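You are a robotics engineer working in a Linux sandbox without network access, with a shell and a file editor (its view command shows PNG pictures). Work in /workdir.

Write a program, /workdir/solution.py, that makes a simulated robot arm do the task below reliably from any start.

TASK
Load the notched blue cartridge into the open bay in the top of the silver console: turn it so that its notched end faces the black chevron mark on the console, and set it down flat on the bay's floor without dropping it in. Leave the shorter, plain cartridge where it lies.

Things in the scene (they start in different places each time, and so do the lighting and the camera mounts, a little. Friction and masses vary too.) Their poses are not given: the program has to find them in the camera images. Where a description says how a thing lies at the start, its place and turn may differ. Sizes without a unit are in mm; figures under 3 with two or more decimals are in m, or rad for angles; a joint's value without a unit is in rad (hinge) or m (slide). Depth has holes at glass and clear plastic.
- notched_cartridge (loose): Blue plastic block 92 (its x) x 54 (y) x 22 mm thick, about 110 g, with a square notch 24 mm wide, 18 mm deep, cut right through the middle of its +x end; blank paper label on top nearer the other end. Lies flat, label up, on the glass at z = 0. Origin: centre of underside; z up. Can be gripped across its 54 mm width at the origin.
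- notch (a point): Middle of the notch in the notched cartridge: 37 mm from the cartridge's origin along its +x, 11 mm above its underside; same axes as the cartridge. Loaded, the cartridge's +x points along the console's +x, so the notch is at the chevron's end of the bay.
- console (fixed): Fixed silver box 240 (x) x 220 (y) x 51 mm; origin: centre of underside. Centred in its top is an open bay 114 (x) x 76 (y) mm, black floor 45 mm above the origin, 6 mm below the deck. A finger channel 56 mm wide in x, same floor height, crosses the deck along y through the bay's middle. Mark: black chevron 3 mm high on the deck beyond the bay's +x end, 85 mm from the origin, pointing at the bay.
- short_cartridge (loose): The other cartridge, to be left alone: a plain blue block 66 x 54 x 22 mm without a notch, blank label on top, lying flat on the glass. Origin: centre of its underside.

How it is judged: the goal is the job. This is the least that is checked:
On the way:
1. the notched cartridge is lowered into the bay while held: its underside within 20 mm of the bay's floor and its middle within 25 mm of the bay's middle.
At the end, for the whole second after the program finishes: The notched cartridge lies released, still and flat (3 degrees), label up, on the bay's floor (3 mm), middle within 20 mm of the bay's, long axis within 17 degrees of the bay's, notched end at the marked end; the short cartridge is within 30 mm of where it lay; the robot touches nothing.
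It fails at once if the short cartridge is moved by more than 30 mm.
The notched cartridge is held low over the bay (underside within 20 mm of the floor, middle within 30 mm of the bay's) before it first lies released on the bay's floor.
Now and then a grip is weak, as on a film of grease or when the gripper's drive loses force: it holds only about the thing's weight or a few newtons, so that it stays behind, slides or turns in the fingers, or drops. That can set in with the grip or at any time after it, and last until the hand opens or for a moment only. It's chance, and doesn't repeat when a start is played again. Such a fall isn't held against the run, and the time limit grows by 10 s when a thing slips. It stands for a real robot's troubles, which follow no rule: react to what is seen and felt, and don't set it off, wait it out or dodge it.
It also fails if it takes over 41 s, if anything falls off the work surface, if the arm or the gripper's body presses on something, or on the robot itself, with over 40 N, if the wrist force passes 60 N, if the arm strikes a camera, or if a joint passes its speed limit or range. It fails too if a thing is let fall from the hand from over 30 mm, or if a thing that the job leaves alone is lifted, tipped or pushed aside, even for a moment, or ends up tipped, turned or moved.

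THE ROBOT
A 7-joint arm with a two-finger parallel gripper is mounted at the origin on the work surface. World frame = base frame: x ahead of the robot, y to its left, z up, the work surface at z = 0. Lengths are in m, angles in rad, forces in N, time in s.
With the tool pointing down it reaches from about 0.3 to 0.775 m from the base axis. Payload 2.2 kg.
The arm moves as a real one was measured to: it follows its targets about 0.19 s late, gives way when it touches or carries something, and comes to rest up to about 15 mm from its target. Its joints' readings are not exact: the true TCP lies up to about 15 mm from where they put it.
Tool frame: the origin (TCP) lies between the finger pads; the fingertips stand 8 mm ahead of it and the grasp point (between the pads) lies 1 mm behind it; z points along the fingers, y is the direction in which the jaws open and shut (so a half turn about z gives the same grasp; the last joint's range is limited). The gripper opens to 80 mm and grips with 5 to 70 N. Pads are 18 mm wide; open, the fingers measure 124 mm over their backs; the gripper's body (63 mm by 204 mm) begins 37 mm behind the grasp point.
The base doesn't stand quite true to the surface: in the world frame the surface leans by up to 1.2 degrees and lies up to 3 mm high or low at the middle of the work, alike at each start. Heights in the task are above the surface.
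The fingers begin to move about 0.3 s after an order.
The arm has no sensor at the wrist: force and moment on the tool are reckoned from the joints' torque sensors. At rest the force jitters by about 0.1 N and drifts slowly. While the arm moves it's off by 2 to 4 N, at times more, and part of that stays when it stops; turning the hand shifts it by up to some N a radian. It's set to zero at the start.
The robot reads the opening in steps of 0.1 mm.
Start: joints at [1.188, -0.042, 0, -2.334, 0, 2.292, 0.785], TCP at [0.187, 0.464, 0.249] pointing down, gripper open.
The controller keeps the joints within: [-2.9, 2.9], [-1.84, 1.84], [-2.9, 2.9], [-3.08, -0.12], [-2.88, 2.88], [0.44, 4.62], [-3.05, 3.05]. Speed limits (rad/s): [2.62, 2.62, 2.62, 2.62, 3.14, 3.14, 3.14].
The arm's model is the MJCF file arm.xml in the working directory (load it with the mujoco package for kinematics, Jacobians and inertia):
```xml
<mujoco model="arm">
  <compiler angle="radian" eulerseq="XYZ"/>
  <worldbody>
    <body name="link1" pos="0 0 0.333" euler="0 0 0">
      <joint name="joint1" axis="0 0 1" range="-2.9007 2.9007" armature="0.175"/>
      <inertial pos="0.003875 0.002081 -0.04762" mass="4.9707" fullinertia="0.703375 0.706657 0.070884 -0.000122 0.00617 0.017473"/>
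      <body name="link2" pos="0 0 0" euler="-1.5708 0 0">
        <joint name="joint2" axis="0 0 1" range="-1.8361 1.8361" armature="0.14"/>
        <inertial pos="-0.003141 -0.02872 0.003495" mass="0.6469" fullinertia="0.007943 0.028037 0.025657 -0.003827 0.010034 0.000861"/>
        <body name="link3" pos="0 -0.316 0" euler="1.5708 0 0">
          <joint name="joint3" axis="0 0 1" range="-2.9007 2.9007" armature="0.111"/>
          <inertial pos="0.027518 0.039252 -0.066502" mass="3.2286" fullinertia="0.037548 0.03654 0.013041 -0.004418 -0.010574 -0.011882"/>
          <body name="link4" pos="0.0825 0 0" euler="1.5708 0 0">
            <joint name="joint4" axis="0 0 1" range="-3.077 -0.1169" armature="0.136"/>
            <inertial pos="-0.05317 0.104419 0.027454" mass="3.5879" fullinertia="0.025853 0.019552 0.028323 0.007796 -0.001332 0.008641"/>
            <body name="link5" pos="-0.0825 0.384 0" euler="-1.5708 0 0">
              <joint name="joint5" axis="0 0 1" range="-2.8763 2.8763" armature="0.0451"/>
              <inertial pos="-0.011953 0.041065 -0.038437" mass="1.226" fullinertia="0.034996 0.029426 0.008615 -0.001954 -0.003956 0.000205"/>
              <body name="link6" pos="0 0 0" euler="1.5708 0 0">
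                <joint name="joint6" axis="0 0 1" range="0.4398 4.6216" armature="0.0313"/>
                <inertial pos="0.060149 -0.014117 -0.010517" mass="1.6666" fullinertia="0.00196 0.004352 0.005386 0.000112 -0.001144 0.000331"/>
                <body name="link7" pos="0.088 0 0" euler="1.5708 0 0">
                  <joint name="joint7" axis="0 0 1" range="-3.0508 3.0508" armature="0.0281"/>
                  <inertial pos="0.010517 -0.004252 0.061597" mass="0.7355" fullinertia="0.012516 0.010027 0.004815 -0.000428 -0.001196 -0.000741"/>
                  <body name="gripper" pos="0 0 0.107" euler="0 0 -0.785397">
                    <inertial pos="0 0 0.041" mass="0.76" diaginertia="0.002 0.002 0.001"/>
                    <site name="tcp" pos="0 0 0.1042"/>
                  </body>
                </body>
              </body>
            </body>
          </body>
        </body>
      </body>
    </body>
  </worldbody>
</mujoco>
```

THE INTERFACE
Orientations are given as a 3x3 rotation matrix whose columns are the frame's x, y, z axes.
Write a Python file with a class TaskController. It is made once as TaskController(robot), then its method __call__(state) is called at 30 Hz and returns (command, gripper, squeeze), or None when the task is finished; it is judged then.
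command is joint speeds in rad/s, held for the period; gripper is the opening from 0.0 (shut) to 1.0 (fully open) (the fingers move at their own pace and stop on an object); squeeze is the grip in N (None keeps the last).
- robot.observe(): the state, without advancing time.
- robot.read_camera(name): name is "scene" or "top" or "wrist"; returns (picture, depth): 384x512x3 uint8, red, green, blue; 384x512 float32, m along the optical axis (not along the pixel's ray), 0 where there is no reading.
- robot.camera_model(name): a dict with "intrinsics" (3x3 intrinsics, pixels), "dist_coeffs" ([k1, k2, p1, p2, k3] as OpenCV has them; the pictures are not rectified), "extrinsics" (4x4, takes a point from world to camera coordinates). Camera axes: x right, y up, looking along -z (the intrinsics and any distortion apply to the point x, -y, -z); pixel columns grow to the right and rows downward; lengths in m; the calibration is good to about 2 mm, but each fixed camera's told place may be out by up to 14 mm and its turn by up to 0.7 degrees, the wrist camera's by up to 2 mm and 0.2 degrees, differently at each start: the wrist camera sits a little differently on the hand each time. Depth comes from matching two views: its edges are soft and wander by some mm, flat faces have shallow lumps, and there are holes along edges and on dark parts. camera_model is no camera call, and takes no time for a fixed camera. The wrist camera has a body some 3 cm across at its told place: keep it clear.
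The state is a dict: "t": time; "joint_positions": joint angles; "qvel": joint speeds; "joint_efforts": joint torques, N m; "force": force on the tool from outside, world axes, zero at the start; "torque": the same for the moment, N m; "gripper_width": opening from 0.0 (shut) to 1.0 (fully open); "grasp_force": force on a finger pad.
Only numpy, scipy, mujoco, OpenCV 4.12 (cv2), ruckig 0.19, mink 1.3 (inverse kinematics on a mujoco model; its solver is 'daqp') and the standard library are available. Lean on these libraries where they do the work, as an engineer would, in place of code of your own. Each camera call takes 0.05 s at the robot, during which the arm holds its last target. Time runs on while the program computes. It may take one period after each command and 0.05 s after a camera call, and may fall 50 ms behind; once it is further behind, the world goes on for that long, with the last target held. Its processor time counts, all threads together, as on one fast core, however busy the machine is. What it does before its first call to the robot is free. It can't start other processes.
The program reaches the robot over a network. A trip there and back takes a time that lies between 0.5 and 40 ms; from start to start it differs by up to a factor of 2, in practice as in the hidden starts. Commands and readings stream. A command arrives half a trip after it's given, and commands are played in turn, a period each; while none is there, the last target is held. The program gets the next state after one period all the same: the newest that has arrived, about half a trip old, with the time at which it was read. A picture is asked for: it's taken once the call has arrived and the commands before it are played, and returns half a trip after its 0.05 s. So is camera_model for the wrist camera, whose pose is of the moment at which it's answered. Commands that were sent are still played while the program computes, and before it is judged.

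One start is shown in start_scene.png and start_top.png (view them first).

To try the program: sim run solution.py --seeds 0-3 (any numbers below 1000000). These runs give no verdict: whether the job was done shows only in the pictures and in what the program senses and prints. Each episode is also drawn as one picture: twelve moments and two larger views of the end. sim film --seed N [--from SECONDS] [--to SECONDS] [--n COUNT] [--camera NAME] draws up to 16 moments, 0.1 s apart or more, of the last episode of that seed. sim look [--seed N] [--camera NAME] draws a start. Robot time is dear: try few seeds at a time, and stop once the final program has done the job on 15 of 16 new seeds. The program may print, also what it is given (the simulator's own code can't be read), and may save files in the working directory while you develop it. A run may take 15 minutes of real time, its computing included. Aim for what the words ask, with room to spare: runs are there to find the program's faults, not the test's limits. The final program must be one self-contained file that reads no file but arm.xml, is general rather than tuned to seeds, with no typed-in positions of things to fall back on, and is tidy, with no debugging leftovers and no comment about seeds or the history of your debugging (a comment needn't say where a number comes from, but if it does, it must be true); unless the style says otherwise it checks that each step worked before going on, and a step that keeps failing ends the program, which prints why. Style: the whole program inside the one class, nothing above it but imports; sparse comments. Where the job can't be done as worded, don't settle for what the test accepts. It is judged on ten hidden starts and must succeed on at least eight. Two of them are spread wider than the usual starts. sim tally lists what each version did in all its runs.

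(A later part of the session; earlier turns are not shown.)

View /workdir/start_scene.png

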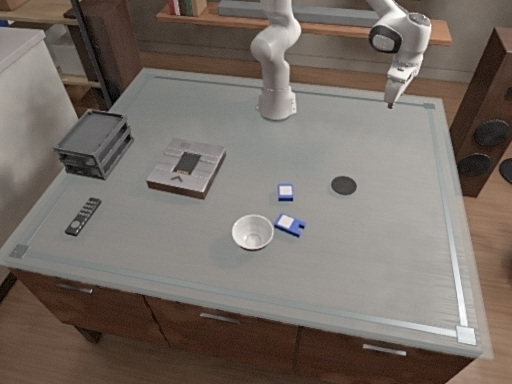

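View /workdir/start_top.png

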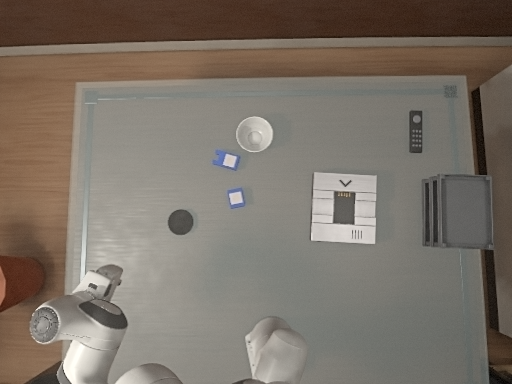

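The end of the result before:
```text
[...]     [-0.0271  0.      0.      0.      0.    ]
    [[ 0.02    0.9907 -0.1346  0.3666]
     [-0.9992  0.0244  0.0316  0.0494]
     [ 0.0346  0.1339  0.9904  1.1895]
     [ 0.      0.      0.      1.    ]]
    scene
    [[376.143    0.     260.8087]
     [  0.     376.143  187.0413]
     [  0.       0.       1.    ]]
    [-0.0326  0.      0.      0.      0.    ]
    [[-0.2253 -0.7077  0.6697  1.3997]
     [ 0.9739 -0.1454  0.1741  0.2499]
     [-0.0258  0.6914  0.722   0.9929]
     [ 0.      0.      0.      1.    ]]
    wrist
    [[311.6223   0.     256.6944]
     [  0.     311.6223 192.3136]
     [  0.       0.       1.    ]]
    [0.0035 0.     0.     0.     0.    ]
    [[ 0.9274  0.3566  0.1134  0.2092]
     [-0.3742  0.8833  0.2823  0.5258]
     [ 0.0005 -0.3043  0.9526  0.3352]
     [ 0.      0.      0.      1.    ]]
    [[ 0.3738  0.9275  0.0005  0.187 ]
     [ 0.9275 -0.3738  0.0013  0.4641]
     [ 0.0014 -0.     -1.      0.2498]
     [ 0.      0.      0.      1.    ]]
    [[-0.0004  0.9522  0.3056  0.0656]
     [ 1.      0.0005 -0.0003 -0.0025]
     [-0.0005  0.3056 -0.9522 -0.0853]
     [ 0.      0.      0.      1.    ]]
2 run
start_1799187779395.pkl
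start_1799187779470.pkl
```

```bash
cd /workdir; cat > u.py <<'E'
import numpy as np, cv2, pickle, glob
np.set_printoptions(precision=4,suppress=True,linewidth=150)
def cloud(dep,m):
    K=np.array(m['intrinsics']);T=np.linalg.inv(m['extrinsics'])
    uv=np.stack(np.meshgrid(np.arange(512.),np.arange(384.)),-1).reshape(-1,1,2)
    n=cv2.undistortPoints(uv,K,np.array(m['dist_coeffs'])).reshape(384,512,2)
    r=np.dstack([n[...,0],-n[...,1],-np.ones((384,512))])@T[:3,:3].T
    return T[:3,3]+r*dep[...,None]
def show(v):
    im,dep,m=v[:3]
    z=cloud(dep,m)[...,2]
    c=cv2.applyColorMap(np.clip((z+.03)/.12*255,0,255).astype('u1'),cv2.COLORMAP_TURBO);c[dep==0]=0
    return np.hstack([im[...,::-1],c])
E
python -c "
from u import *
o=pickle.load(open(sorted(glob.glob('d/start*'))[0],'rb'))
cv2.imwrite('m.png',cv2.resize(np.vstack([show(o[c]) for c in ('top','scene','wrist')]),None,fx=1.4,fy=1.4))"
```

View /workdir/m.png

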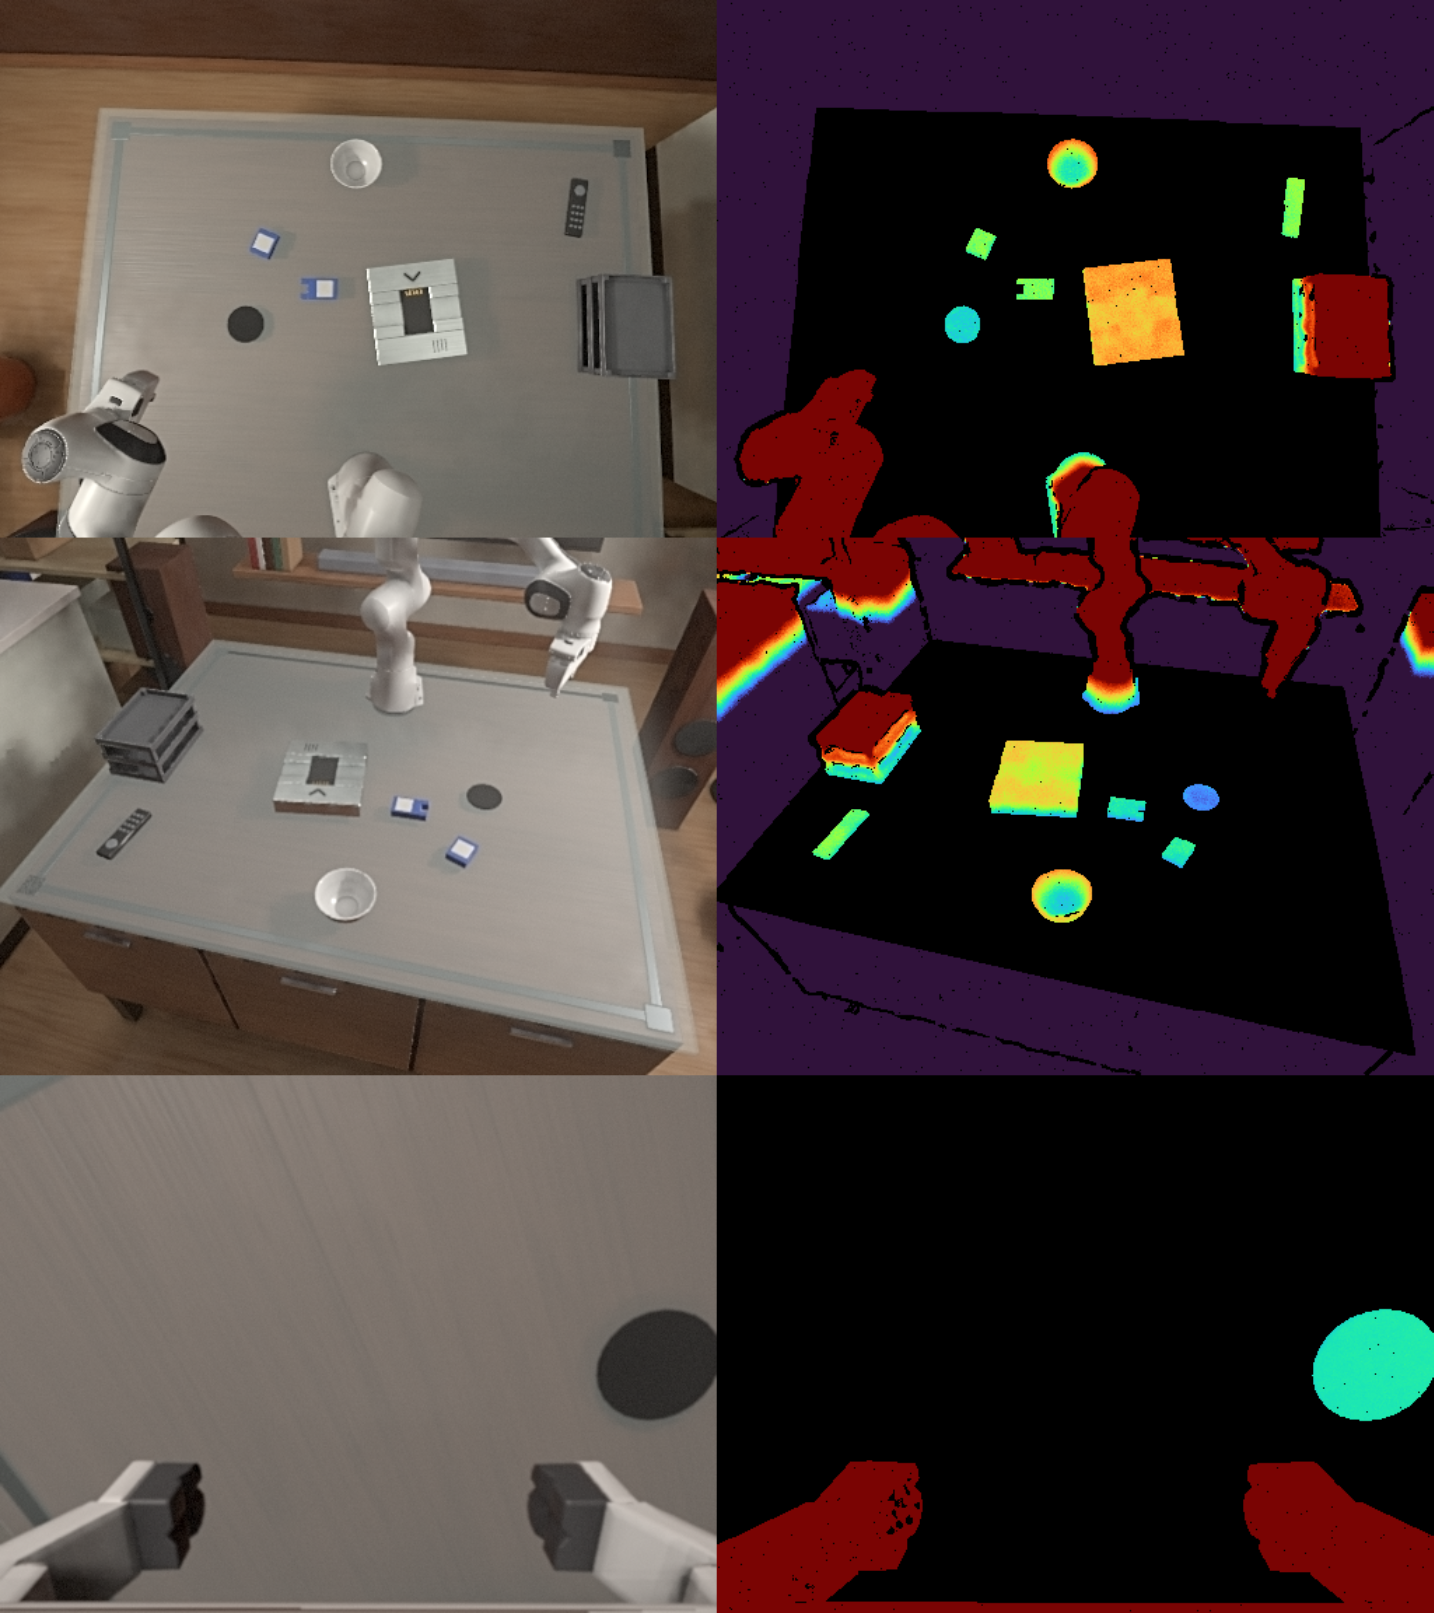

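```bash
cd /workdir; cat > probe1.py <<'E'
import numpy as np, pickle, time, mujoco, mink, cv2, ruckig
from scipy.spatial.transform import Rotation as Rot
def cloud(dep,m):
    K=np.array(m['intrinsics']);T=np.linalg.inv(m['extrinsics'])
    uv=np.stack(np.meshgrid(np.arange(512.),np.arange(384.)),-1).reshape(-1,1,2)
    n=cv2.undistortPoints(uv,K,np.array(m['dist_coeffs'])).reshape(384,512,2)
    r=np.dstack([n[...,0],-n[...,1],-np.ones((384,512))])@T[:3,:3].T
    return T[:3,3]+r*dep[...,None]
class TaskController:
    def __init__(s, robot):
        s.r=robot; s.m=mujoco.MjModel.from_xml_path('arm.xml'); s.c=mink.Configuration(s.m)
        s.ft=mink.FrameTask('tcp','site',1.,.5); s.pt=mink.PostureTask(s.m,[0,0,.02,0,0,0,0]); s.pt.set_target(np.zeros(7))
        s.g=s.run(); s.log=[]; s.o={}
    def __call__(s, st):
        s.st=st
        v=next(s.g,None)
        if v is None:
            s.o['log']=s.log
            pickle.dump(s.o,open('/workdir/d/p1_%d.pkl'%(time.time()*1000),'wb')); return None
        s.log.append((st,s.c.q.copy()))
        return v,1.,None
    def snap(s,k,c):
        s.o[k]=(*s.r.read_camera(c), s.r.camera_model(c), s.r.observe()); return s.o[k]
    def go(s,p,yaw,v=.4):
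        T=s.c.get_transform_frame_to_world('tcp','site').as_matrix()
        R=Rot.from_euler('xz',[np.pi,yaw]); R0=Rot.from_matrix(T[:3,:3]); w=(R*R0.inv()).as_rotvec()
        dur=max(1.9*np.linalg.norm(p-T[:3,3])/v,1.9*np.linalg.norm(w)/1.5,.8); n=int(dur*30)
        for i in range(1,n+31):
            u=min(i/n,1);u=u**3*(10-15*u+6*u*u)
            G=np.eye(4);G[:3,3]=T[:3,3]+u*(p-T[:3,3]);G[:3,:3]=(Rot.from_rotvec(u*w)*R0).as_matrix()
            s.ft.set_target(mink.SE3.from_matrix(G));q=s.c.q.copy()
            for _ in range(2): s.c.integrate_inplace(mink.solve_ik(s.c,[s.ft,s.pt],1.,'daqp',damping=1e-6),1.)
            yield (s.c.q-q)*30
    def run(s):
        s.c.update(s.st['joint_positions'])
        im,dep,m,_=s.snap('top','top'); s.snap('scene','scene'); P=cloud(dep,m)
        n,l,stt,_=cv2.connectedComponentsWithStats(((dep>0)&(P[...,2]>-.02)&(P[...,2]<.08)).astype('u1'))
        blue=im[...,2].astype(int)-im[...,0]>40
        con=np.median(P[l==1+np.argmax(stt[1:,4])],0)
        car=P[l==1+np.argmax(np.bincount(l[blue])[1:])].mean(0)
        print(con,car)
        yield from s.go(np.r_[con[0]+.03,con[1],.26],0); s.snap('con0','wrist')
        yield from s.go(np.r_[con[0]+.02,con[1],.17],0); s.snap('con1','wrist')
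        yield from s.go(np.r_[con[:2],.10],0); s.snap('con2','wrist')
        yield from s.go(np.r_[car[:2],.2],1.1); s.snap('car0','wrist')
        yield from s.go(np.r_[car[:2],.13],1.1); s.snap('car1','wrist')
        yield from s.go(np.r_[car[:2],.07],1.1); s.snap('car2','wrist')
E
sim run probe1.py --seeds 0-1
python -c "
from u import *
o=pickle.load(open(sorted(glob.glob('d/p1*'))[0],'rb'))
cv2.imwrite('m.png',np.vstack([np.hstack([show(o['con%d'%i]),show(o['car%d'%i])]) for i in range(3)]))"
```

View /workdir/m.png

```text
seed 0: ran (17.75 s)
  peaks (forces smoothed over 0.04 s; joint_speed as a share of its limit): {'wrist_N': 1.29, 'joint_speed': 0.39}
  printed:
    [ 0.52506196 -0.24899396  0.05540882] [0.61337549 0.38214032 0.02630469]
seed 1: ran (15.99 s)
  peaks (forces smoothed over 0.04 s; joint_speed as a share of its limit): {'wrist_N': 1.27, 'joint_speed': 0.35}
  printed:
    [ 0.56587195 -0.11662931  0.04699346] [0.59868651 0.22732713 0.02079043]
seed 0 drawn, picture: /workdir/pics/film_4_0.png
seed 1 drawn, picture: /workdir/pics/film_4_1.png
2 run
```

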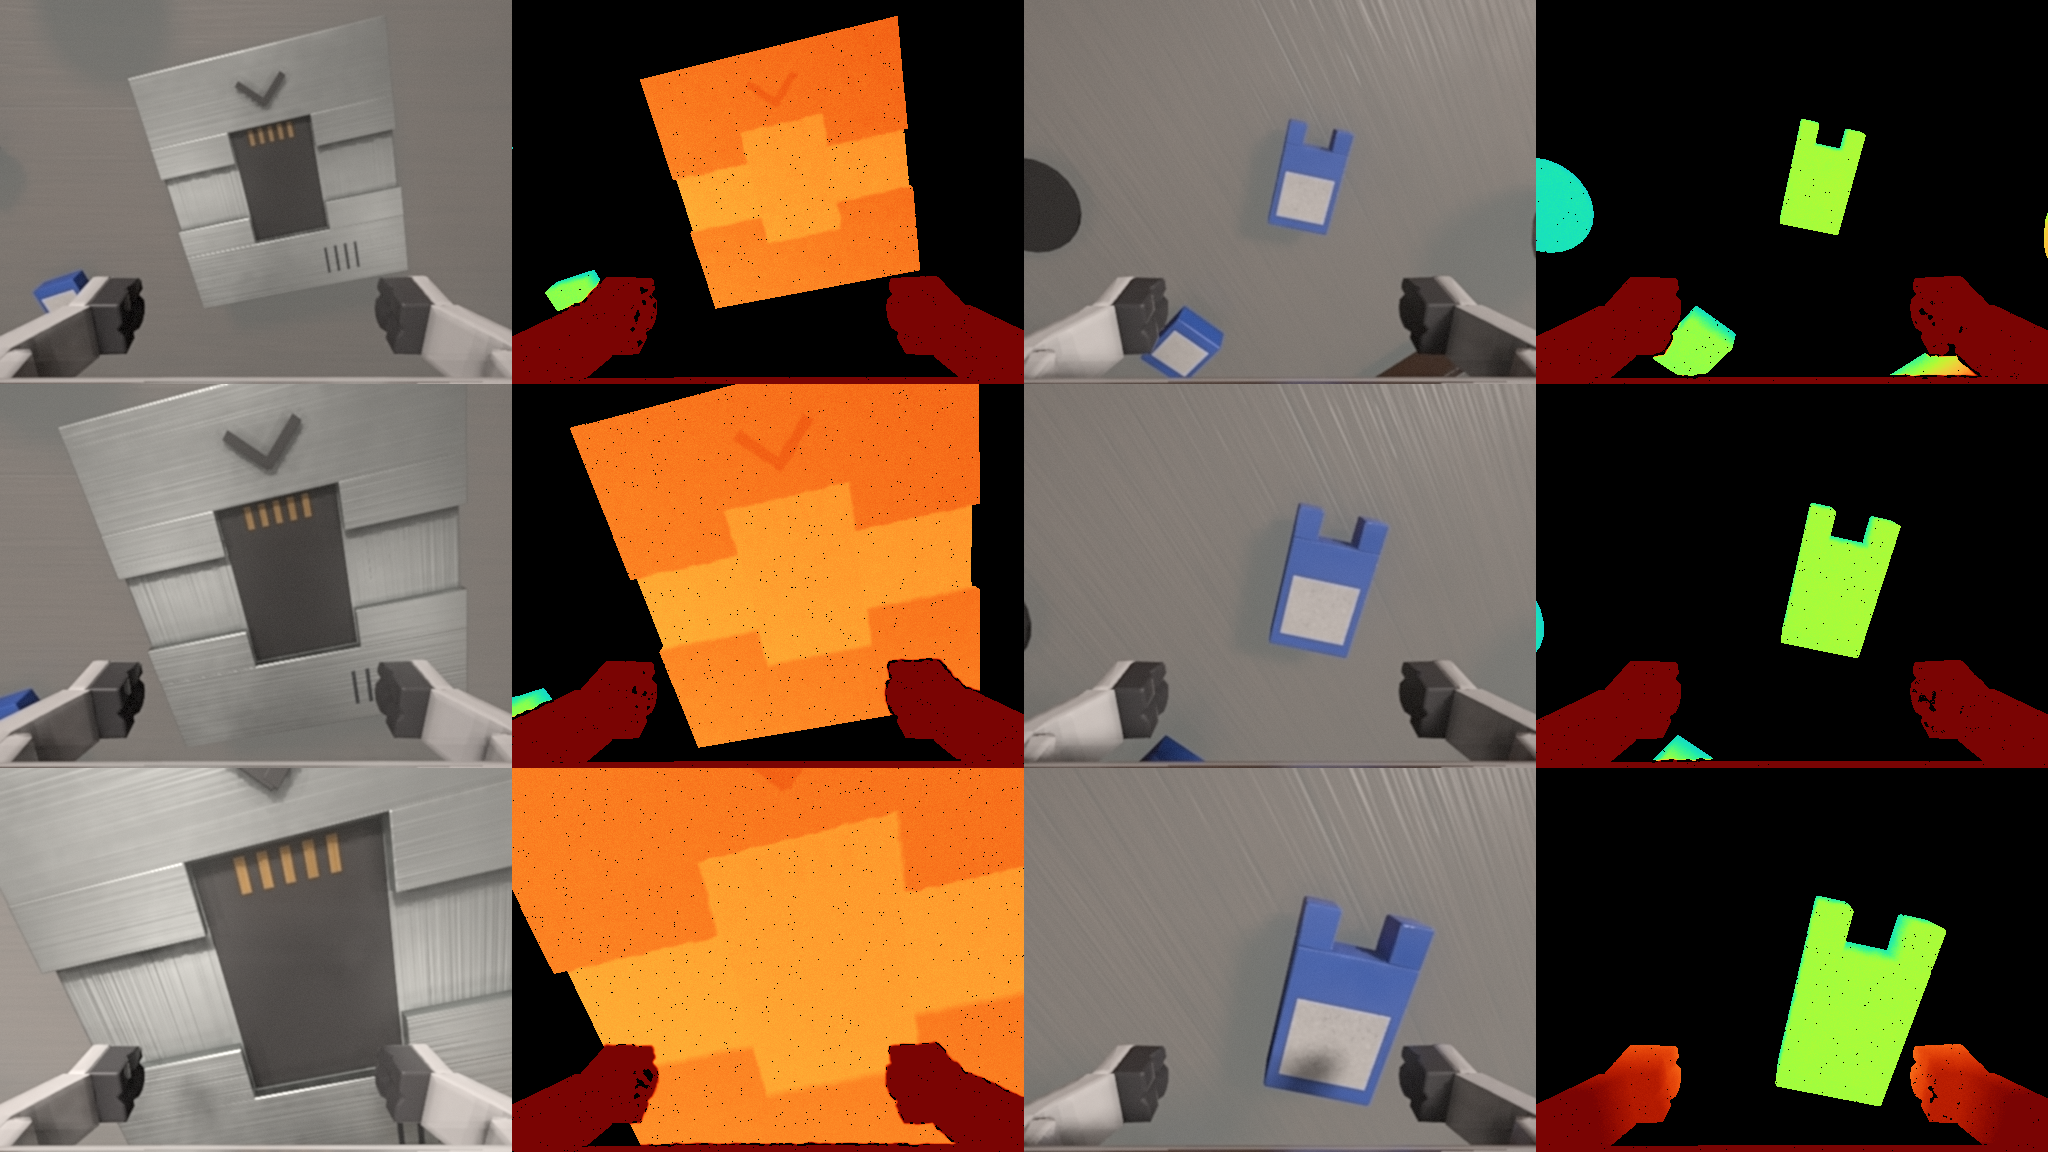

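```bash
cd /workdir; cat > a.py <<'E'
from u import *
import mujoco
from scipy.spatial.transform import Rotation as Rot
m=mujoco.MjModel.from_xml_path('arm.xml');d=mujoco.MjData(m)
def fk(q):
    d.qpos[:]=q;mujoco.mj_kinematics(m,d);T=np.eye(4);T[:3,:3]=d.site_xmat[0].reshape(3,3);T[:3,3]=d.site_xpos[0];return T
ims=[]
for f in sorted(glob.glob('d/p1*')):
    o=pickle.load(open(f,'rb'));ims.append(np.hstack([show(o['top']),show(o['car1'])]))
    for k in ['con0','con1','con2','car0','car1','car2']:
        im,dep,cm,st=o[k];P=cloud(dep,cm)
        z0=np.median(P[130:200,270:310,2][dep[130:200,270:310]>0]) if 'car' in k else np.percentile(P[:150][dep[:150]>0][:,2],80)
        ms=(dep>.12)&(abs(P[...,2]-z0)<.004); ms[:,:150]=0;ms[340:]=0;ms[:,420:]=0
        if k=='car0': ms[280:]=0
        p=P[ms]
        for th in (.003,.002,.0015):
            c=p.mean(0);n=np.linalg.svd(p-c,full_matrices=False)[2][2];n*=np.sign(n[2]);r=(p-c)@n;p=p[abs(r)<th]
        if 'con' in k:
            g=(im.max(2)<95)&(dep>.12)&((P-c)@n<-.004)
            nn,l,s,_=cv2.connectedComponentsWithStats(cv2.morphologyEx(g.astype('u1'),cv2.MORPH_OPEN,np.ones((3,3))));p=P[l==1+np.argmax(s[1:,4])]
        print(k,c[2].round(4),n,r.std().round(5),cv2.minAreaRect((p[:,:2]*1000).astype('f4')))
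    im,dep,cm,st=o['con0'];P=cloud(dep,cm);T=fk(st['joint_positions']);L=(P[(dep>0)&(dep<.14)]-T[:3,3])@T[:3,:3]
    for sg in (1,-1):
      for z in (.004,-.005,-.015,-.025):
        a=L[(L[:,1]*sg>0.02)&(abs(L[:,2]-z)<.005)];print(z,np.percentile(a,[1,99],axis=0).ravel())
    P=cloud(o['top'][1],o['top'][2]);n,l,s,_=cv2.connectedComponentsWithStats(((o['top'][1]>0)&(P[...,2]>-.02)).astype('u1'))
    for i in range(1,n):
        if s[i,4]>100:print(s[i,4],P[l==i].mean(0),np.percentile(P[l==i][:,2],[50,97]))
cv2.imwrite('m.png',np.vstack(ims))
for st,q in o['log'][::5]:
    A=fk(st['joint_positions']);B=fk(q)
    print('%.2f'%st['t'],B[:3,3].round(3),((A-B)[:3,3]*1000).round(1),((st['joint_positions']-q)*1000).round(0),st['force'].round(1))
E
python a.py
```

View /workdir/m.png

```text
con0 0.0622 [-0.0158  0.0115  0.9998] 0.0007 ((584.03515625, -139.50772094726562), (114.10318756103516, 75.61996459960938), 13.478394508361816)
con1 0.0617 [-0.016   0.0106  0.9998] 0.00066 ((584.1310424804688, -138.00936889648438), (114.40199279785156, 75.96661376953125), 13.670370101928711)
con2 0.0597 [-0.0162  0.0074  0.9998] 0.00061 ((580.8831787109375, -137.97381591796875), (107.50963592529297, 75.11134338378906), 13.401007652282715)
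car0 0.0312 [-0.0185  0.0117  0.9998] 0.00072 ((618.4063720703125, 214.97439575195312), (91.99566650390625, 53.72983932495117), 50.27592468261719)
car1 0.031 [-0.0171  0.0089  0.9998] 0.00066 ((618.0198974609375, 215.4422149658203), (91.568115234375, 54.094818115234375), 50.34678268432617)
car2 0.0308 [-0.0156  0.0078  0.9998] 0.00062 ((617.9202880859375, 215.951904296875), (91.99107360839844, 54.21465301513672), 50.17702865600586)
0.004 [-0.0084  0.0379 -0.001   0.009   0.0523  0.0058]
-0.005 [-0.0083  0.038  -0.01    0.0093  0.0523 -0.0001]
-0.015 [-0.0092  0.0383 -0.0198  0.0097  0.0566 -0.0101]
-0.025 [-0.0058  0.0477 -0.0299  0.0107  0.0595 -0.0201]
0.004 [-0.0087 -0.0661 -0.001   0.009  -0.0408  0.0061]
-0.005 [-0.0082 -0.0596 -0.0099  0.0092 -0.0409 -0.0001]
-0.015 [-0.0094 -0.0595 -0.0199  0.0096 -0.0414 -0.0101]
-0.025 [-0.0058 -0.0631 -0.0298  0.0107 -0.0517 -0.0201]
950 [0.8131 0.0837 0.0291] [0.0276 0.0585]
517 [ 0.6793 -0.4921  0.0139] [0.0141 0.0195]
4208 [ 0.5663 -0.1169  0.0465] [0.047 0.053]
353 [0.5987 0.2273 0.0208] [0.0211 0.0261]
4894 [ 0.4236 -0.5446  0.0955] [0.1085 0.1219]
289 [0.4044 0.1312 0.0202] [0.0204 0.025 ]
517 [0.3601 0.3257 0.006 ] [0.006 0.011]
6999 [0.168  0.4175 0.477 ] [0.497 0.536]
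2882 [0.0539 0.0127 0.2877] [0.3643 0.3868]
943 [0.129  0.2246 0.6298] [0.6312 0.6481]
211 [0.1262 0.0616 0.6477] [0.6517 0.659 ]
con0 0.0617 [-0.0147  0.0126  0.9998] 0.00069 ((525.0877075195312, -256.6278381347656), (75.16216278076172, 114.25667572021484), 76.8426284790039)
con1 0.0618 [-0.0157  0.0115  0.9998] 0.00066 ((531.217041015625, -232.32923889160156), (125.20596313476562, 115.31280517578125), 76.92993927001953)
con2 0.0606 [-0.0139  0.01    0.9999] 0.00064 ((530.4742431640625, -238.09693908691406), (113.49421691894531, 115.54407501220703), 76.39252471923828)
car0 0.0304 [-0.0162  0.0086  0.9998] 0.00071 ((608.2699584960938, 389.6866760253906), (53.778564453125, 92.09976196289062), 31.73715591430664)
car1 0.0305 [-0.0171  0.0064  0.9998] 0.00067 ((608.1378784179688, 390.31439208984375), (54.227630615234375, 91.85748291015625), 31.846065521240234)
car2 0.0306 [-0.018   0.0057  0.9998] 0.00063 ((608.2999267578125, 390.4784851074219), (54.509681701660156, 91.86824798583984), 31.930683135986328)
0.004 [-0.0093  0.0401 -0.001   0.0085  0.0546  0.0063]
-0.005 [-0.0092  0.0403 -0.0099  0.0087  0.0556 -0.0001]
-0.015 [-0.0099  0.0407 -0.0199  0.0091  0.0597 -0.0101]
-0.025 [-0.0062  0.0496 -0.0298  0.0099  0.06   -0.0201]
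0.004 [-0.0093 -0.0537 -0.0009  0.0086 -0.0389  0.0062]
-0.005 [-0.0093 -0.0537 -0.0099  0.0088 -0.039  -0.0001]
-0.015 [-0.0098 -0.0576 -0.0199  0.0091 -0.0393 -0.0102]
-0.025 [-0.0069 -0.0622 -0.0298  0.0103 -0.0497 -0.0201]
1031 [0.7463 0.0469 0.036 ] [0.0339 0.0652]
583 [ 0.7157 -0.5376  0.025 ] [0.0254 0.03  ]
4567 [ 0.5254 -0.2489  0.0547] [0.0554 0.0613]
409 [0.6134 0.3821 0.0263] [0.027 0.032]
5002 [ 0.4441 -0.5843  0.1072] [0.1207 0.1328]
297 [0.4658 0.1553 0.0273] [0.0273 0.0332]
547 [0.3735 0.3159 0.0097] [0.0098 0.0138]
7422 [0.1925 0.4083 0.4812] [0.5023 0.5405]
2987 [0.0698 0.0042 0.2835] [0.3685 0.3946]
578 [0.1512 0.2196 0.6276] [0.6287 0.6431]
0.00 [0.187 0.464 0.25 ] [-0.  0. -0.] [ 0.  0. -0.  0. -0. -0.  0.] [0. 0. 0.]
0.27 [0.188 0.463 0.25 ] [-0.5  1.  -0. ] [ 2.  2. -0.  2. -0. -0.  0.] [ 0.  -0.1  0.1]
0.43 [0.19  0.459 0.25 ] [-2.6  5.4 -0.1] [ 9. 11. -0. 13. -0. -2.  0.] [-0.1 -0.2 -0.1]
0.60 [0.195 0.448 0.25 ] [-5.6 14.7 -0.2] [23. 32. -1. 38. -0. -5.  1.] [-0.3 -0.  -1.2]
0.77 [0.204 0.431 0.25 ] [-8.4 27.6 -2. ] [ 40.  66.  -1.  72.  -0. -10.   4.] [-0.9  1.7 -0.4]
0.93 [0.217 0.406 0.251] [-11.9  40.   -4.7] [ 62. 100.  -3. 103.  -0. -15.  11.] [-0.4  0.5 -1.2]
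1.10 [0.234 0.373 0.251] [-15.7  51.4  -5.4] [ 89. 124.  -4. 124.  -0. -17.  26.] [-0.2  0.8 -1.1]
1.27 [0.255 0.332 0.252] [-19.4  61.5  -5.2] [121. 139.  -6. 134.  -0. -15.  43.] [0.1 0.5 0.4]
1.43 [0.279 0.286 0.252] [-22.1  69.8  -4.9] [156. 141.  -8. 130.  -0. -10.  62.] [ 0.2  0.7 -0.2]
1.60 [0.306 0.233 0.253] [-24.1  76.   -4.7] [190. 127. -11. 109.  -0.  -2.  82.] [ 1.5  1.5 -1.8]
1.77 [0.335 0.177 0.254] [-25.8  79.7  -4.3] [218.  92. -13.  74.  -1.   4.  99.] [ 1.7  0.1 -1.8]
1.93 [0.365 0.119 0.255] [-27.5  80.8  -3.5] [232.  39. -15.  26.  -1.   4. 106.] [ 1.9  0.  -0.2]
2.10 [0.395 0.061 0.256] [-30.3  79.1  -2.7] [226. -23. -15. -27.  -1.   1.  98.] [ 2.4 -1.  -1.5]
2.27 [0.425 0.004 0.256] [-37.5  74.5  -1. ] [204. -94. -15. -91.  -0.  -1.  78.] [ 1.4 -1.6 -0.5]
2.43 [ 0.452 -0.05   0.257] [-41.5  70.6   3.2] [ 173. -145.  -15. -138.   -0.    4.   53.] [ 2.8 -1.6  0.5]
2.60 [ 0.478 -0.099  0.258] [-41.   65.7   5.7] [ 142. -164.  -15. -164.   -0.   17.   30.] [ 3.5 -2.8 -1.4]
2.77 [ 0.5   -0.142  0.258] [-37.2  58.8   5.7] [ 113. -159.  -15. -174.   -0.   36.   13.] [ 3.7 -2.3 -0.9]
2.93 [ 0.519 -0.178  0.259] [-31.1  49.8   4.3] [  88. -143.  -15. -172.   -0.   58.    2.] [ 5.4 -2.5 -0.1]
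3.10 [ 0.533 -0.207  0.259] [-25.3  39.7   2.5] [  67. -120.  -15. -156.   -0.   65.   -6.] [ 4.4 -4.  -0.6]
3.27 [ 0.544 -0.227  0.26 ] [-19.5  29.    1.6] [  49.  -94.  -15. -130.   -0.   61.  -15.] [ 4.  -4.1  0.4]
3.43 [ 0.55 -0.24  0.26] [-13.6  18.6   0.9] [ 35. -68. -15. -98.  -0.  53. -21.] [ 3.4 -4.4 -1.5]
3.60 [ 0.554 -0.247  0.26 ] [-8.   9.7  0.1] [ 24. -42. -15. -65.   0.  44. -22.] [ 4.  -5.  -1.6]
3.77 [ 0.555 -0.249  0.26 ] [-3.2  3.2 -0.5] [ 17. -21. -15. -37.   0.  36. -18.] [ 4.3 -4.7 -0.9]
3.93 [ 0.555 -0.249  0.26 ] [-0.2  0.  -0.9] [ 15.  -9. -15. -20.   0.  31. -15.] [ 3.5 -4.2 -0.4]
4.10 [ 0.555 -0.249  0.26 ] [ 0.9 -0.3 -0.9] [ 15.  -6. -14. -16.   0.  29. -14.] [ 3.5 -3.5 -0.3]
4.27 [ 0.555 -0.249  0.26 ] [ 1.1 -0.1 -0.8] [ 15.  -6. -14. -15.   0.  29. -13.] [ 4.  -3.5 -0.3]
4.43 [ 0.555 -0.249  0.26 ] [ 1.1 -0.1 -0.7] [ 15.  -6. -14. -15.   0.  29. -13.] [ 3.9 -3.5 -0.6]
4.60 [ 0.555 -0.249  0.26 ] [ 1.1 -0.1 -0.7] [ 15.  -6. -14. -15.   0.  29. -13.] [ 3.9 -3.5 -0.5]
4.77 [ 0.555 -0.249  0.26 ] [ 1.1 -0.1 -0.7] [ 15.  -6. -14. -15.   0.  29. -13.] [ 3.9 -3.6 -0.6]
4.99 [ 0.555 -0.249  0.26 ] [ 1.2 -0.1 -0.3] [ 15.  -6. -14. -14.   0.  27. -13.] [ 3.9 -3.6 -0.5]
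5.16 [ 0.554 -0.249  0.246] [ 2.7 -0.1 12.8] [ 16. -18. -14.   5.   0.  -4. -12.] [ 3.5 -3.8 -0.2]
5.33 [ 0.55  -0.249  0.215] [ 5.4  0.  39. ] [ 18. -43. -14.  44.   0. -77. -10.] [ 4.4 -3.6 -1.2]
5.49 [ 0.547 -0.249  0.184] [ 6.5 -0.2 48.3] [  18.  -55.  -14.   58.    0. -115.   -7.] [ 5.  -5.1  0.1]
5.66 [ 0.545 -0.249  0.17 ] [ 4.4 -0.4 26.2] [ 17. -29. -14.  35.   0. -71.  -6.] [ 4.9 -5.2 -0.9]
5.83 [ 0.545 -0.249  0.17 ] [ 1.6 -0.2  1.8] [ 15.   6. -14.  19.   0. -27.  -6.] [ 3.8 -3.7 -2.3]
5.99 [ 0.545 -0.249  0.17 ] [ 1.5 -0.3 -2.7] [ 15.  15. -14.  19.   0. -20.  -6.] [ 4.9 -4.6 -0.4]
6.16 [ 0.545 -0.249  0.17 ] [ 1.7 -0.3 -2.6] [ 15.  15. -14.  19.   0. -19.  -6.] [ 4.8 -4.1 -1.1]
6.33 [ 0.545 -0.249  0.17 ] [ 1.7 -0.3 -2.6] [ 15.  15. -14.  19.   0. -19.  -6.] [ 4.9 -4.2 -1.2]
6.49 [ 0.545 -0.249  0.17 ] [ 1.7 -0.3 -2.6] [ 15.  15. -14.  19.   0. -19.  -6.] [ 5.  -4.2 -1.2]
6.66 [ 0.545 -0.249  0.17 ] [ 1.7 -0.3 -2.6] [ 15.  15. -14.  19.   0. -19.  -6.] [ 4.9 -4.1 -1.1]
6.88 [ 0.545 -0.249  0.169] [ 2.  -0.3 -1.5] [ 15.  13. -14.  20.   0. -22.  -6.] [ 4.9 -4.1 -1.2]
7.04 [ 0.541 -0.249  0.155] [ 6.  -0.4 12.1] [ 18.  -2. -14.  39.   0. -55.  -3.] [ 4.8 -4.1 -1.3]
7.21 [ 0.534 -0.249  0.13 ] [12.  -0.6 34. ] [  22.  -32.  -14.   59.    0. -101.    2.] [ 5.3 -3.3 -0.3]
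7.38 [ 0.527 -0.249  0.107] [11.9 -0.4 36.4] [  22.  -44.  -14.   49.    0. -100.    7.] [ 4.6 -4.4  0.5]
7.54 [ 0.525 -0.249  0.1  ] [ 5.7 -0.  16.3] [ 19. -19. -14.  26.   0. -55.   8.] [ 4.4 -3.6 -1.6]
7.71 [ 0.525 -0.249  0.1  ] [1.6 0.1 0.3] [ 16.   7. -14.  17.   0. -25.   8.] [ 4.6 -3.8 -2.2]
7.88 [ 0.525 -0.249  0.1  ] [ 1.5  0.2 -1.5] [ 16.  10. -14.  17.   0. -21.   8.] [ 5.5 -3.5 -0.9]
8.04 [ 0.525 -0.249  0.1  ] [ 1.7  0.3 -1.5] [ 16.  10. -13.  17.   0. -21.   8.] [ 5.6 -3.5 -0.8]
8.21 [ 0.525 -0.249  0.1  ] [ 1.8  0.3 -1.5] [ 16.  10. -13.  17.   0. -21.   8.] [ 5.6 -3.6 -0.7]
8.38 [ 0.525 -0.249  0.1  ] [ 1.8  0.3 -1.5] [ 16.  10. -13.  17.   0. -21.   8.] [ 5.5 -3.6 -0.7]
8.54 [ 0.525 -0.249  0.1  ] [ 1.8  0.3 -1.5] [ 16.  10. -13.  17.   0. -21.   8.] [ 5.6 -3.5 -0.6]
8.76 [ 0.525 -0.248  0.1  ] [ 1.7 -0.2 -1.6] [ 15.  11. -13.  18.   0. -21.   8.] [ 5.6 -3.6 -0.7]
8.93 [ 0.526 -0.244  0.101] [ 1.1 -4.7 -2.3] [  7.  16. -13.  23.   0. -21.   8.] [ 5.5 -3.7 -0.5]
9.09 [ 0.528 -0.231  0.103] [  0.4 -15.3  -4.3] [-14.  28.  -9.  37.   0. -23.   9.] [ 3.7 -5.1 -0.7]
9.26 [ 0.531 -0.208  0.106] [  0.5 -30.6  -8. ] [-48.  48.  -1.  60.   0. -25.  10.] [ 3.8 -5.3  0.9]
9.43 [ 0.536 -0.174  0.112] [  0.9 -45.7 -12.1] [-78.  67.   3.  77.   0. -25.  10.] [ 2.6 -5.9 -1.1]
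9.59 [ 0.542 -0.13   0.119] [  1.1 -58.3 -15.1] [-104.   76.    6.   79.    0.  -19.    8.] [ 4.  -4.6 -0.4]
9.76 [ 0.549 -0.077  0.127] [  1.2 -68.5 -16.8] [-128.   72.    8.   65.    0.   -5.    4.] [ 4.  -4.3 -0.7]
9.93 [ 0.558 -0.017  0.137] [  1.1 -76.1 -17.9] [-145.   58.   10.   34.    0.   20.    0.] [ 3.8 -4.   0.3]
10.09 [0.566 0.047 0.147] [  0.8 -80.2 -18.7] [-153.   34.   11.  -12.    0.   56.   -2.] [ 4.2 -1.9  0.9]
10.26 [0.576 0.112 0.157] [ -4.8 -80.5 -19.5] [-150.   -3.   12.  -72.    0.   84.    2.] [ 2.5 -3.4 -0.5]
10.43 [0.584 0.175 0.167] [ -9.5 -78.2 -15.9] [-138.  -44.   13. -125.    0.   97.   13.] [ 2.9 -0.8 -0.4]
10.59 [0.592 0.232 0.176] [-13.4 -72.9  -8.5] [-118.  -86.   13. -169.    0.  102.   30.] [ 2.6 -0.5  0. ]
10.76 [0.599 0.282 0.184] [-15.2 -64.3  -4.2] [ -96. -109.   13. -193.    0.  105.   47.] [ 0.2 -0.4  0.5]
10.93 [0.605 0.322 0.19 ] [-15.  -53.4  -2.5] [ -75. -113.   13. -198.    0.  104.   50.] [ 0.1 -0.4 -1.4]
11.09 [0.609 0.352 0.195] [-13.3 -40.9  -1.4] [ -55. -104.   13. -181.    0.   95.   46.] [ 0.3 -0.1 -0.4]
11.26 [0.612 0.37  0.198] [-10.6 -27.5  -0.3] [ -38.  -85.   13. -147.    0.   79.   39.] [-0.8  0.1 -0.3]
11.43 [0.613 0.38  0.2  ] [ -7.3 -14.9   0.5] [ -24.  -58.   13. -101.    0.   60.   29.] [ 0.8  0.2 -1.3]
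11.59 [0.613 0.382 0.2  ] [-4.  -5.3  0.7] [-15. -33.  13. -58.   0.  42.  21.] [0.4 1.2 0.1]
11.76 [0.613 0.382 0.2  ] [-1.3 -0.9  0.4] [-12. -17.  13. -32.  -0.  33.  16.] [ 0.2 -0.3  0.1]
11.93 [0.613 0.382 0.2  ] [ 0.2 -0.4  0.1] [-12. -12.  12. -24.   0.  30.  14.] [ 1.4  0.2 -0.8]
12.09 [0.613 0.382 0.2  ] [ 0.5 -0.3  0.2] [-12. -11.  12. -22.   0.  29.  13.] [ 1.3 -0.  -1. ]
12.26 [0.613 0.382 0.2  ] [ 0.6 -0.2  0.3] [-12. -11.  12. -22.   0.  29.  13.] [ 1.1  0.1 -1.1]
12.43 [0.613 0.382 0.2  ] [ 0.6 -0.2  0.3] [-12. -11.  12. -22.   0.  29.  13.] [ 1.   0.2 -1.2]
12.59 [0.613 0.382 0.2  ] [ 0.6 -0.2  0.3] [-12. -11.  12. -22.   0.  29.  13.] [ 1.   0.3 -1.1]
12.81 [0.613 0.382 0.199] [ 0.6 -0.2  1.5] [-12. -12.  12. -21.   0.  27.  13.] [ 1.2  0.4 -1.1]
12.97 [0.613 0.382 0.185] [ 0.5 -0.3 14.6] [-12. -27.  12. -12.   0.   2.  13.] [ 1.5 -0.2 -0.6]
13.14 [0.613 0.382 0.16 ] [-0.6 -0.9 33.8] [-12. -52.  12.   1.  -0. -44.  13.] [ 0.4 -0.4  0.3]
13.31 [0.613 0.382 0.137] [-1.6 -1.6 36.5] [-12. -55.  12.   6.   0. -67.  13.] [-1.2 -0.2  0. ]
13.47 [0.613 0.382 0.13 ] [-0.9 -1.1 17. ] [-12. -24.  12.   7.  -0. -41.  13.] [-0.3  0.4 -0.8]
13.64 [0.613 0.382 0.13 ] [-1.2 -1.4 -0.1] [-12.   2.  12.   7.   0. -18.  13.] [ 0.1 -1.9 -2.2]
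13.81 [0.613 0.382 0.13 ] [-1.1 -1.3 -1.9] [-12.   5.  12.   8.   0. -16.  13.] [ 0.5 -0.2 -0.6]
13.97 [0.613 0.382 0.13 ] [-0.9 -1.2 -1.7] [-12.   5.  12.   8.   0. -16.  13.] [-0.2  0.3 -0.3]
14.14 [0.613 0.382 0.13 ] [-0.9 -1.2 -1.7] [-12.   5.  12.   8.   0. -15.  13.] [-0.1  0.4 -0.5]
14.31 [0.613 0.382 0.13 ] [-0.9 -1.2 -1.7] [-12.   5.  12.   8.  -0. -16.  13.] [-0.1  0.3 -0.4]
14.47 [0.613 0.382 0.13 ] [-0.9 -1.2 -1.7] [-12.   5.  12.   8.   0. -16.  13.] [-0.1  0.2 -0.4]
14.70 [0.613 0.382 0.128] [-0.9 -1.2  0.4] [-12.   2.  12.   8.  -0. -19.  13.] [-0.1  0.2 -0.4]
14.87 [0.613 0.382 0.113] [-0.8 -1.2 14.8] [-12. -21.  12.   8.   0. -41.  13.] [-0.2  0.1 -0.3]
15.03 [0.613 0.382 0.091] [-0.4 -0.9 32.8] [-12. -51.  12.   4.   0. -65.  13.] [-0.3 -0.1  0.8]
15.20 [0.613 0.382 0.074] [-0.4 -0.9 30.9] [-12. -51.  12.  -2.   0. -58.  12.] [ 0.5 -0.3  1.4]
15.37 [0.613 0.382 0.07 ] [-1.8 -1.7 11. ] [-12. -21.  12.  -4.   0. -29.  12.] [-0.4 -0.2 -2. ]
15.53 [0.613 0.382 0.07 ] [-3.  -2.5 -1. ] [-12.  -3.  12.  -4.  -0. -14.  12.] [-0.6 -0.6 -1.6]
15.70 [0.613 0.382 0.07 ] [-2.4 -2.2 -0.8] [-12.  -2.  12.  -2.   0. -13.  12.] [ 1.1  0.5 -0.5]
15.87 [0.613 0.382 0.07 ] [-1.6 -1.7  0.2] [-12.  -2.  12.  -0.   0. -13.  12.] [ 0.1  0.7 -0.9]
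16.03 [0.613 0.382 0.07 ] [-1.6 -1.7  0.3] [-12.  -2.  12.  -0.   0. -13.  12.] [ 0.1  0.9 -1. ]
16.20 [0.613 0.382 0.07 ] [-1.6 -1.7  0.3] [-12.  -2.  12.  -0.   0. -13.  12.] [ 0.   0.9 -1.1]
16.37 [0.613 0.382 0.07 ] [-1.6 -1.7  0.2] [-12.  -2.  12.  -0.   0. -13.  12.] [-0.1  0.9 -1. ]
```

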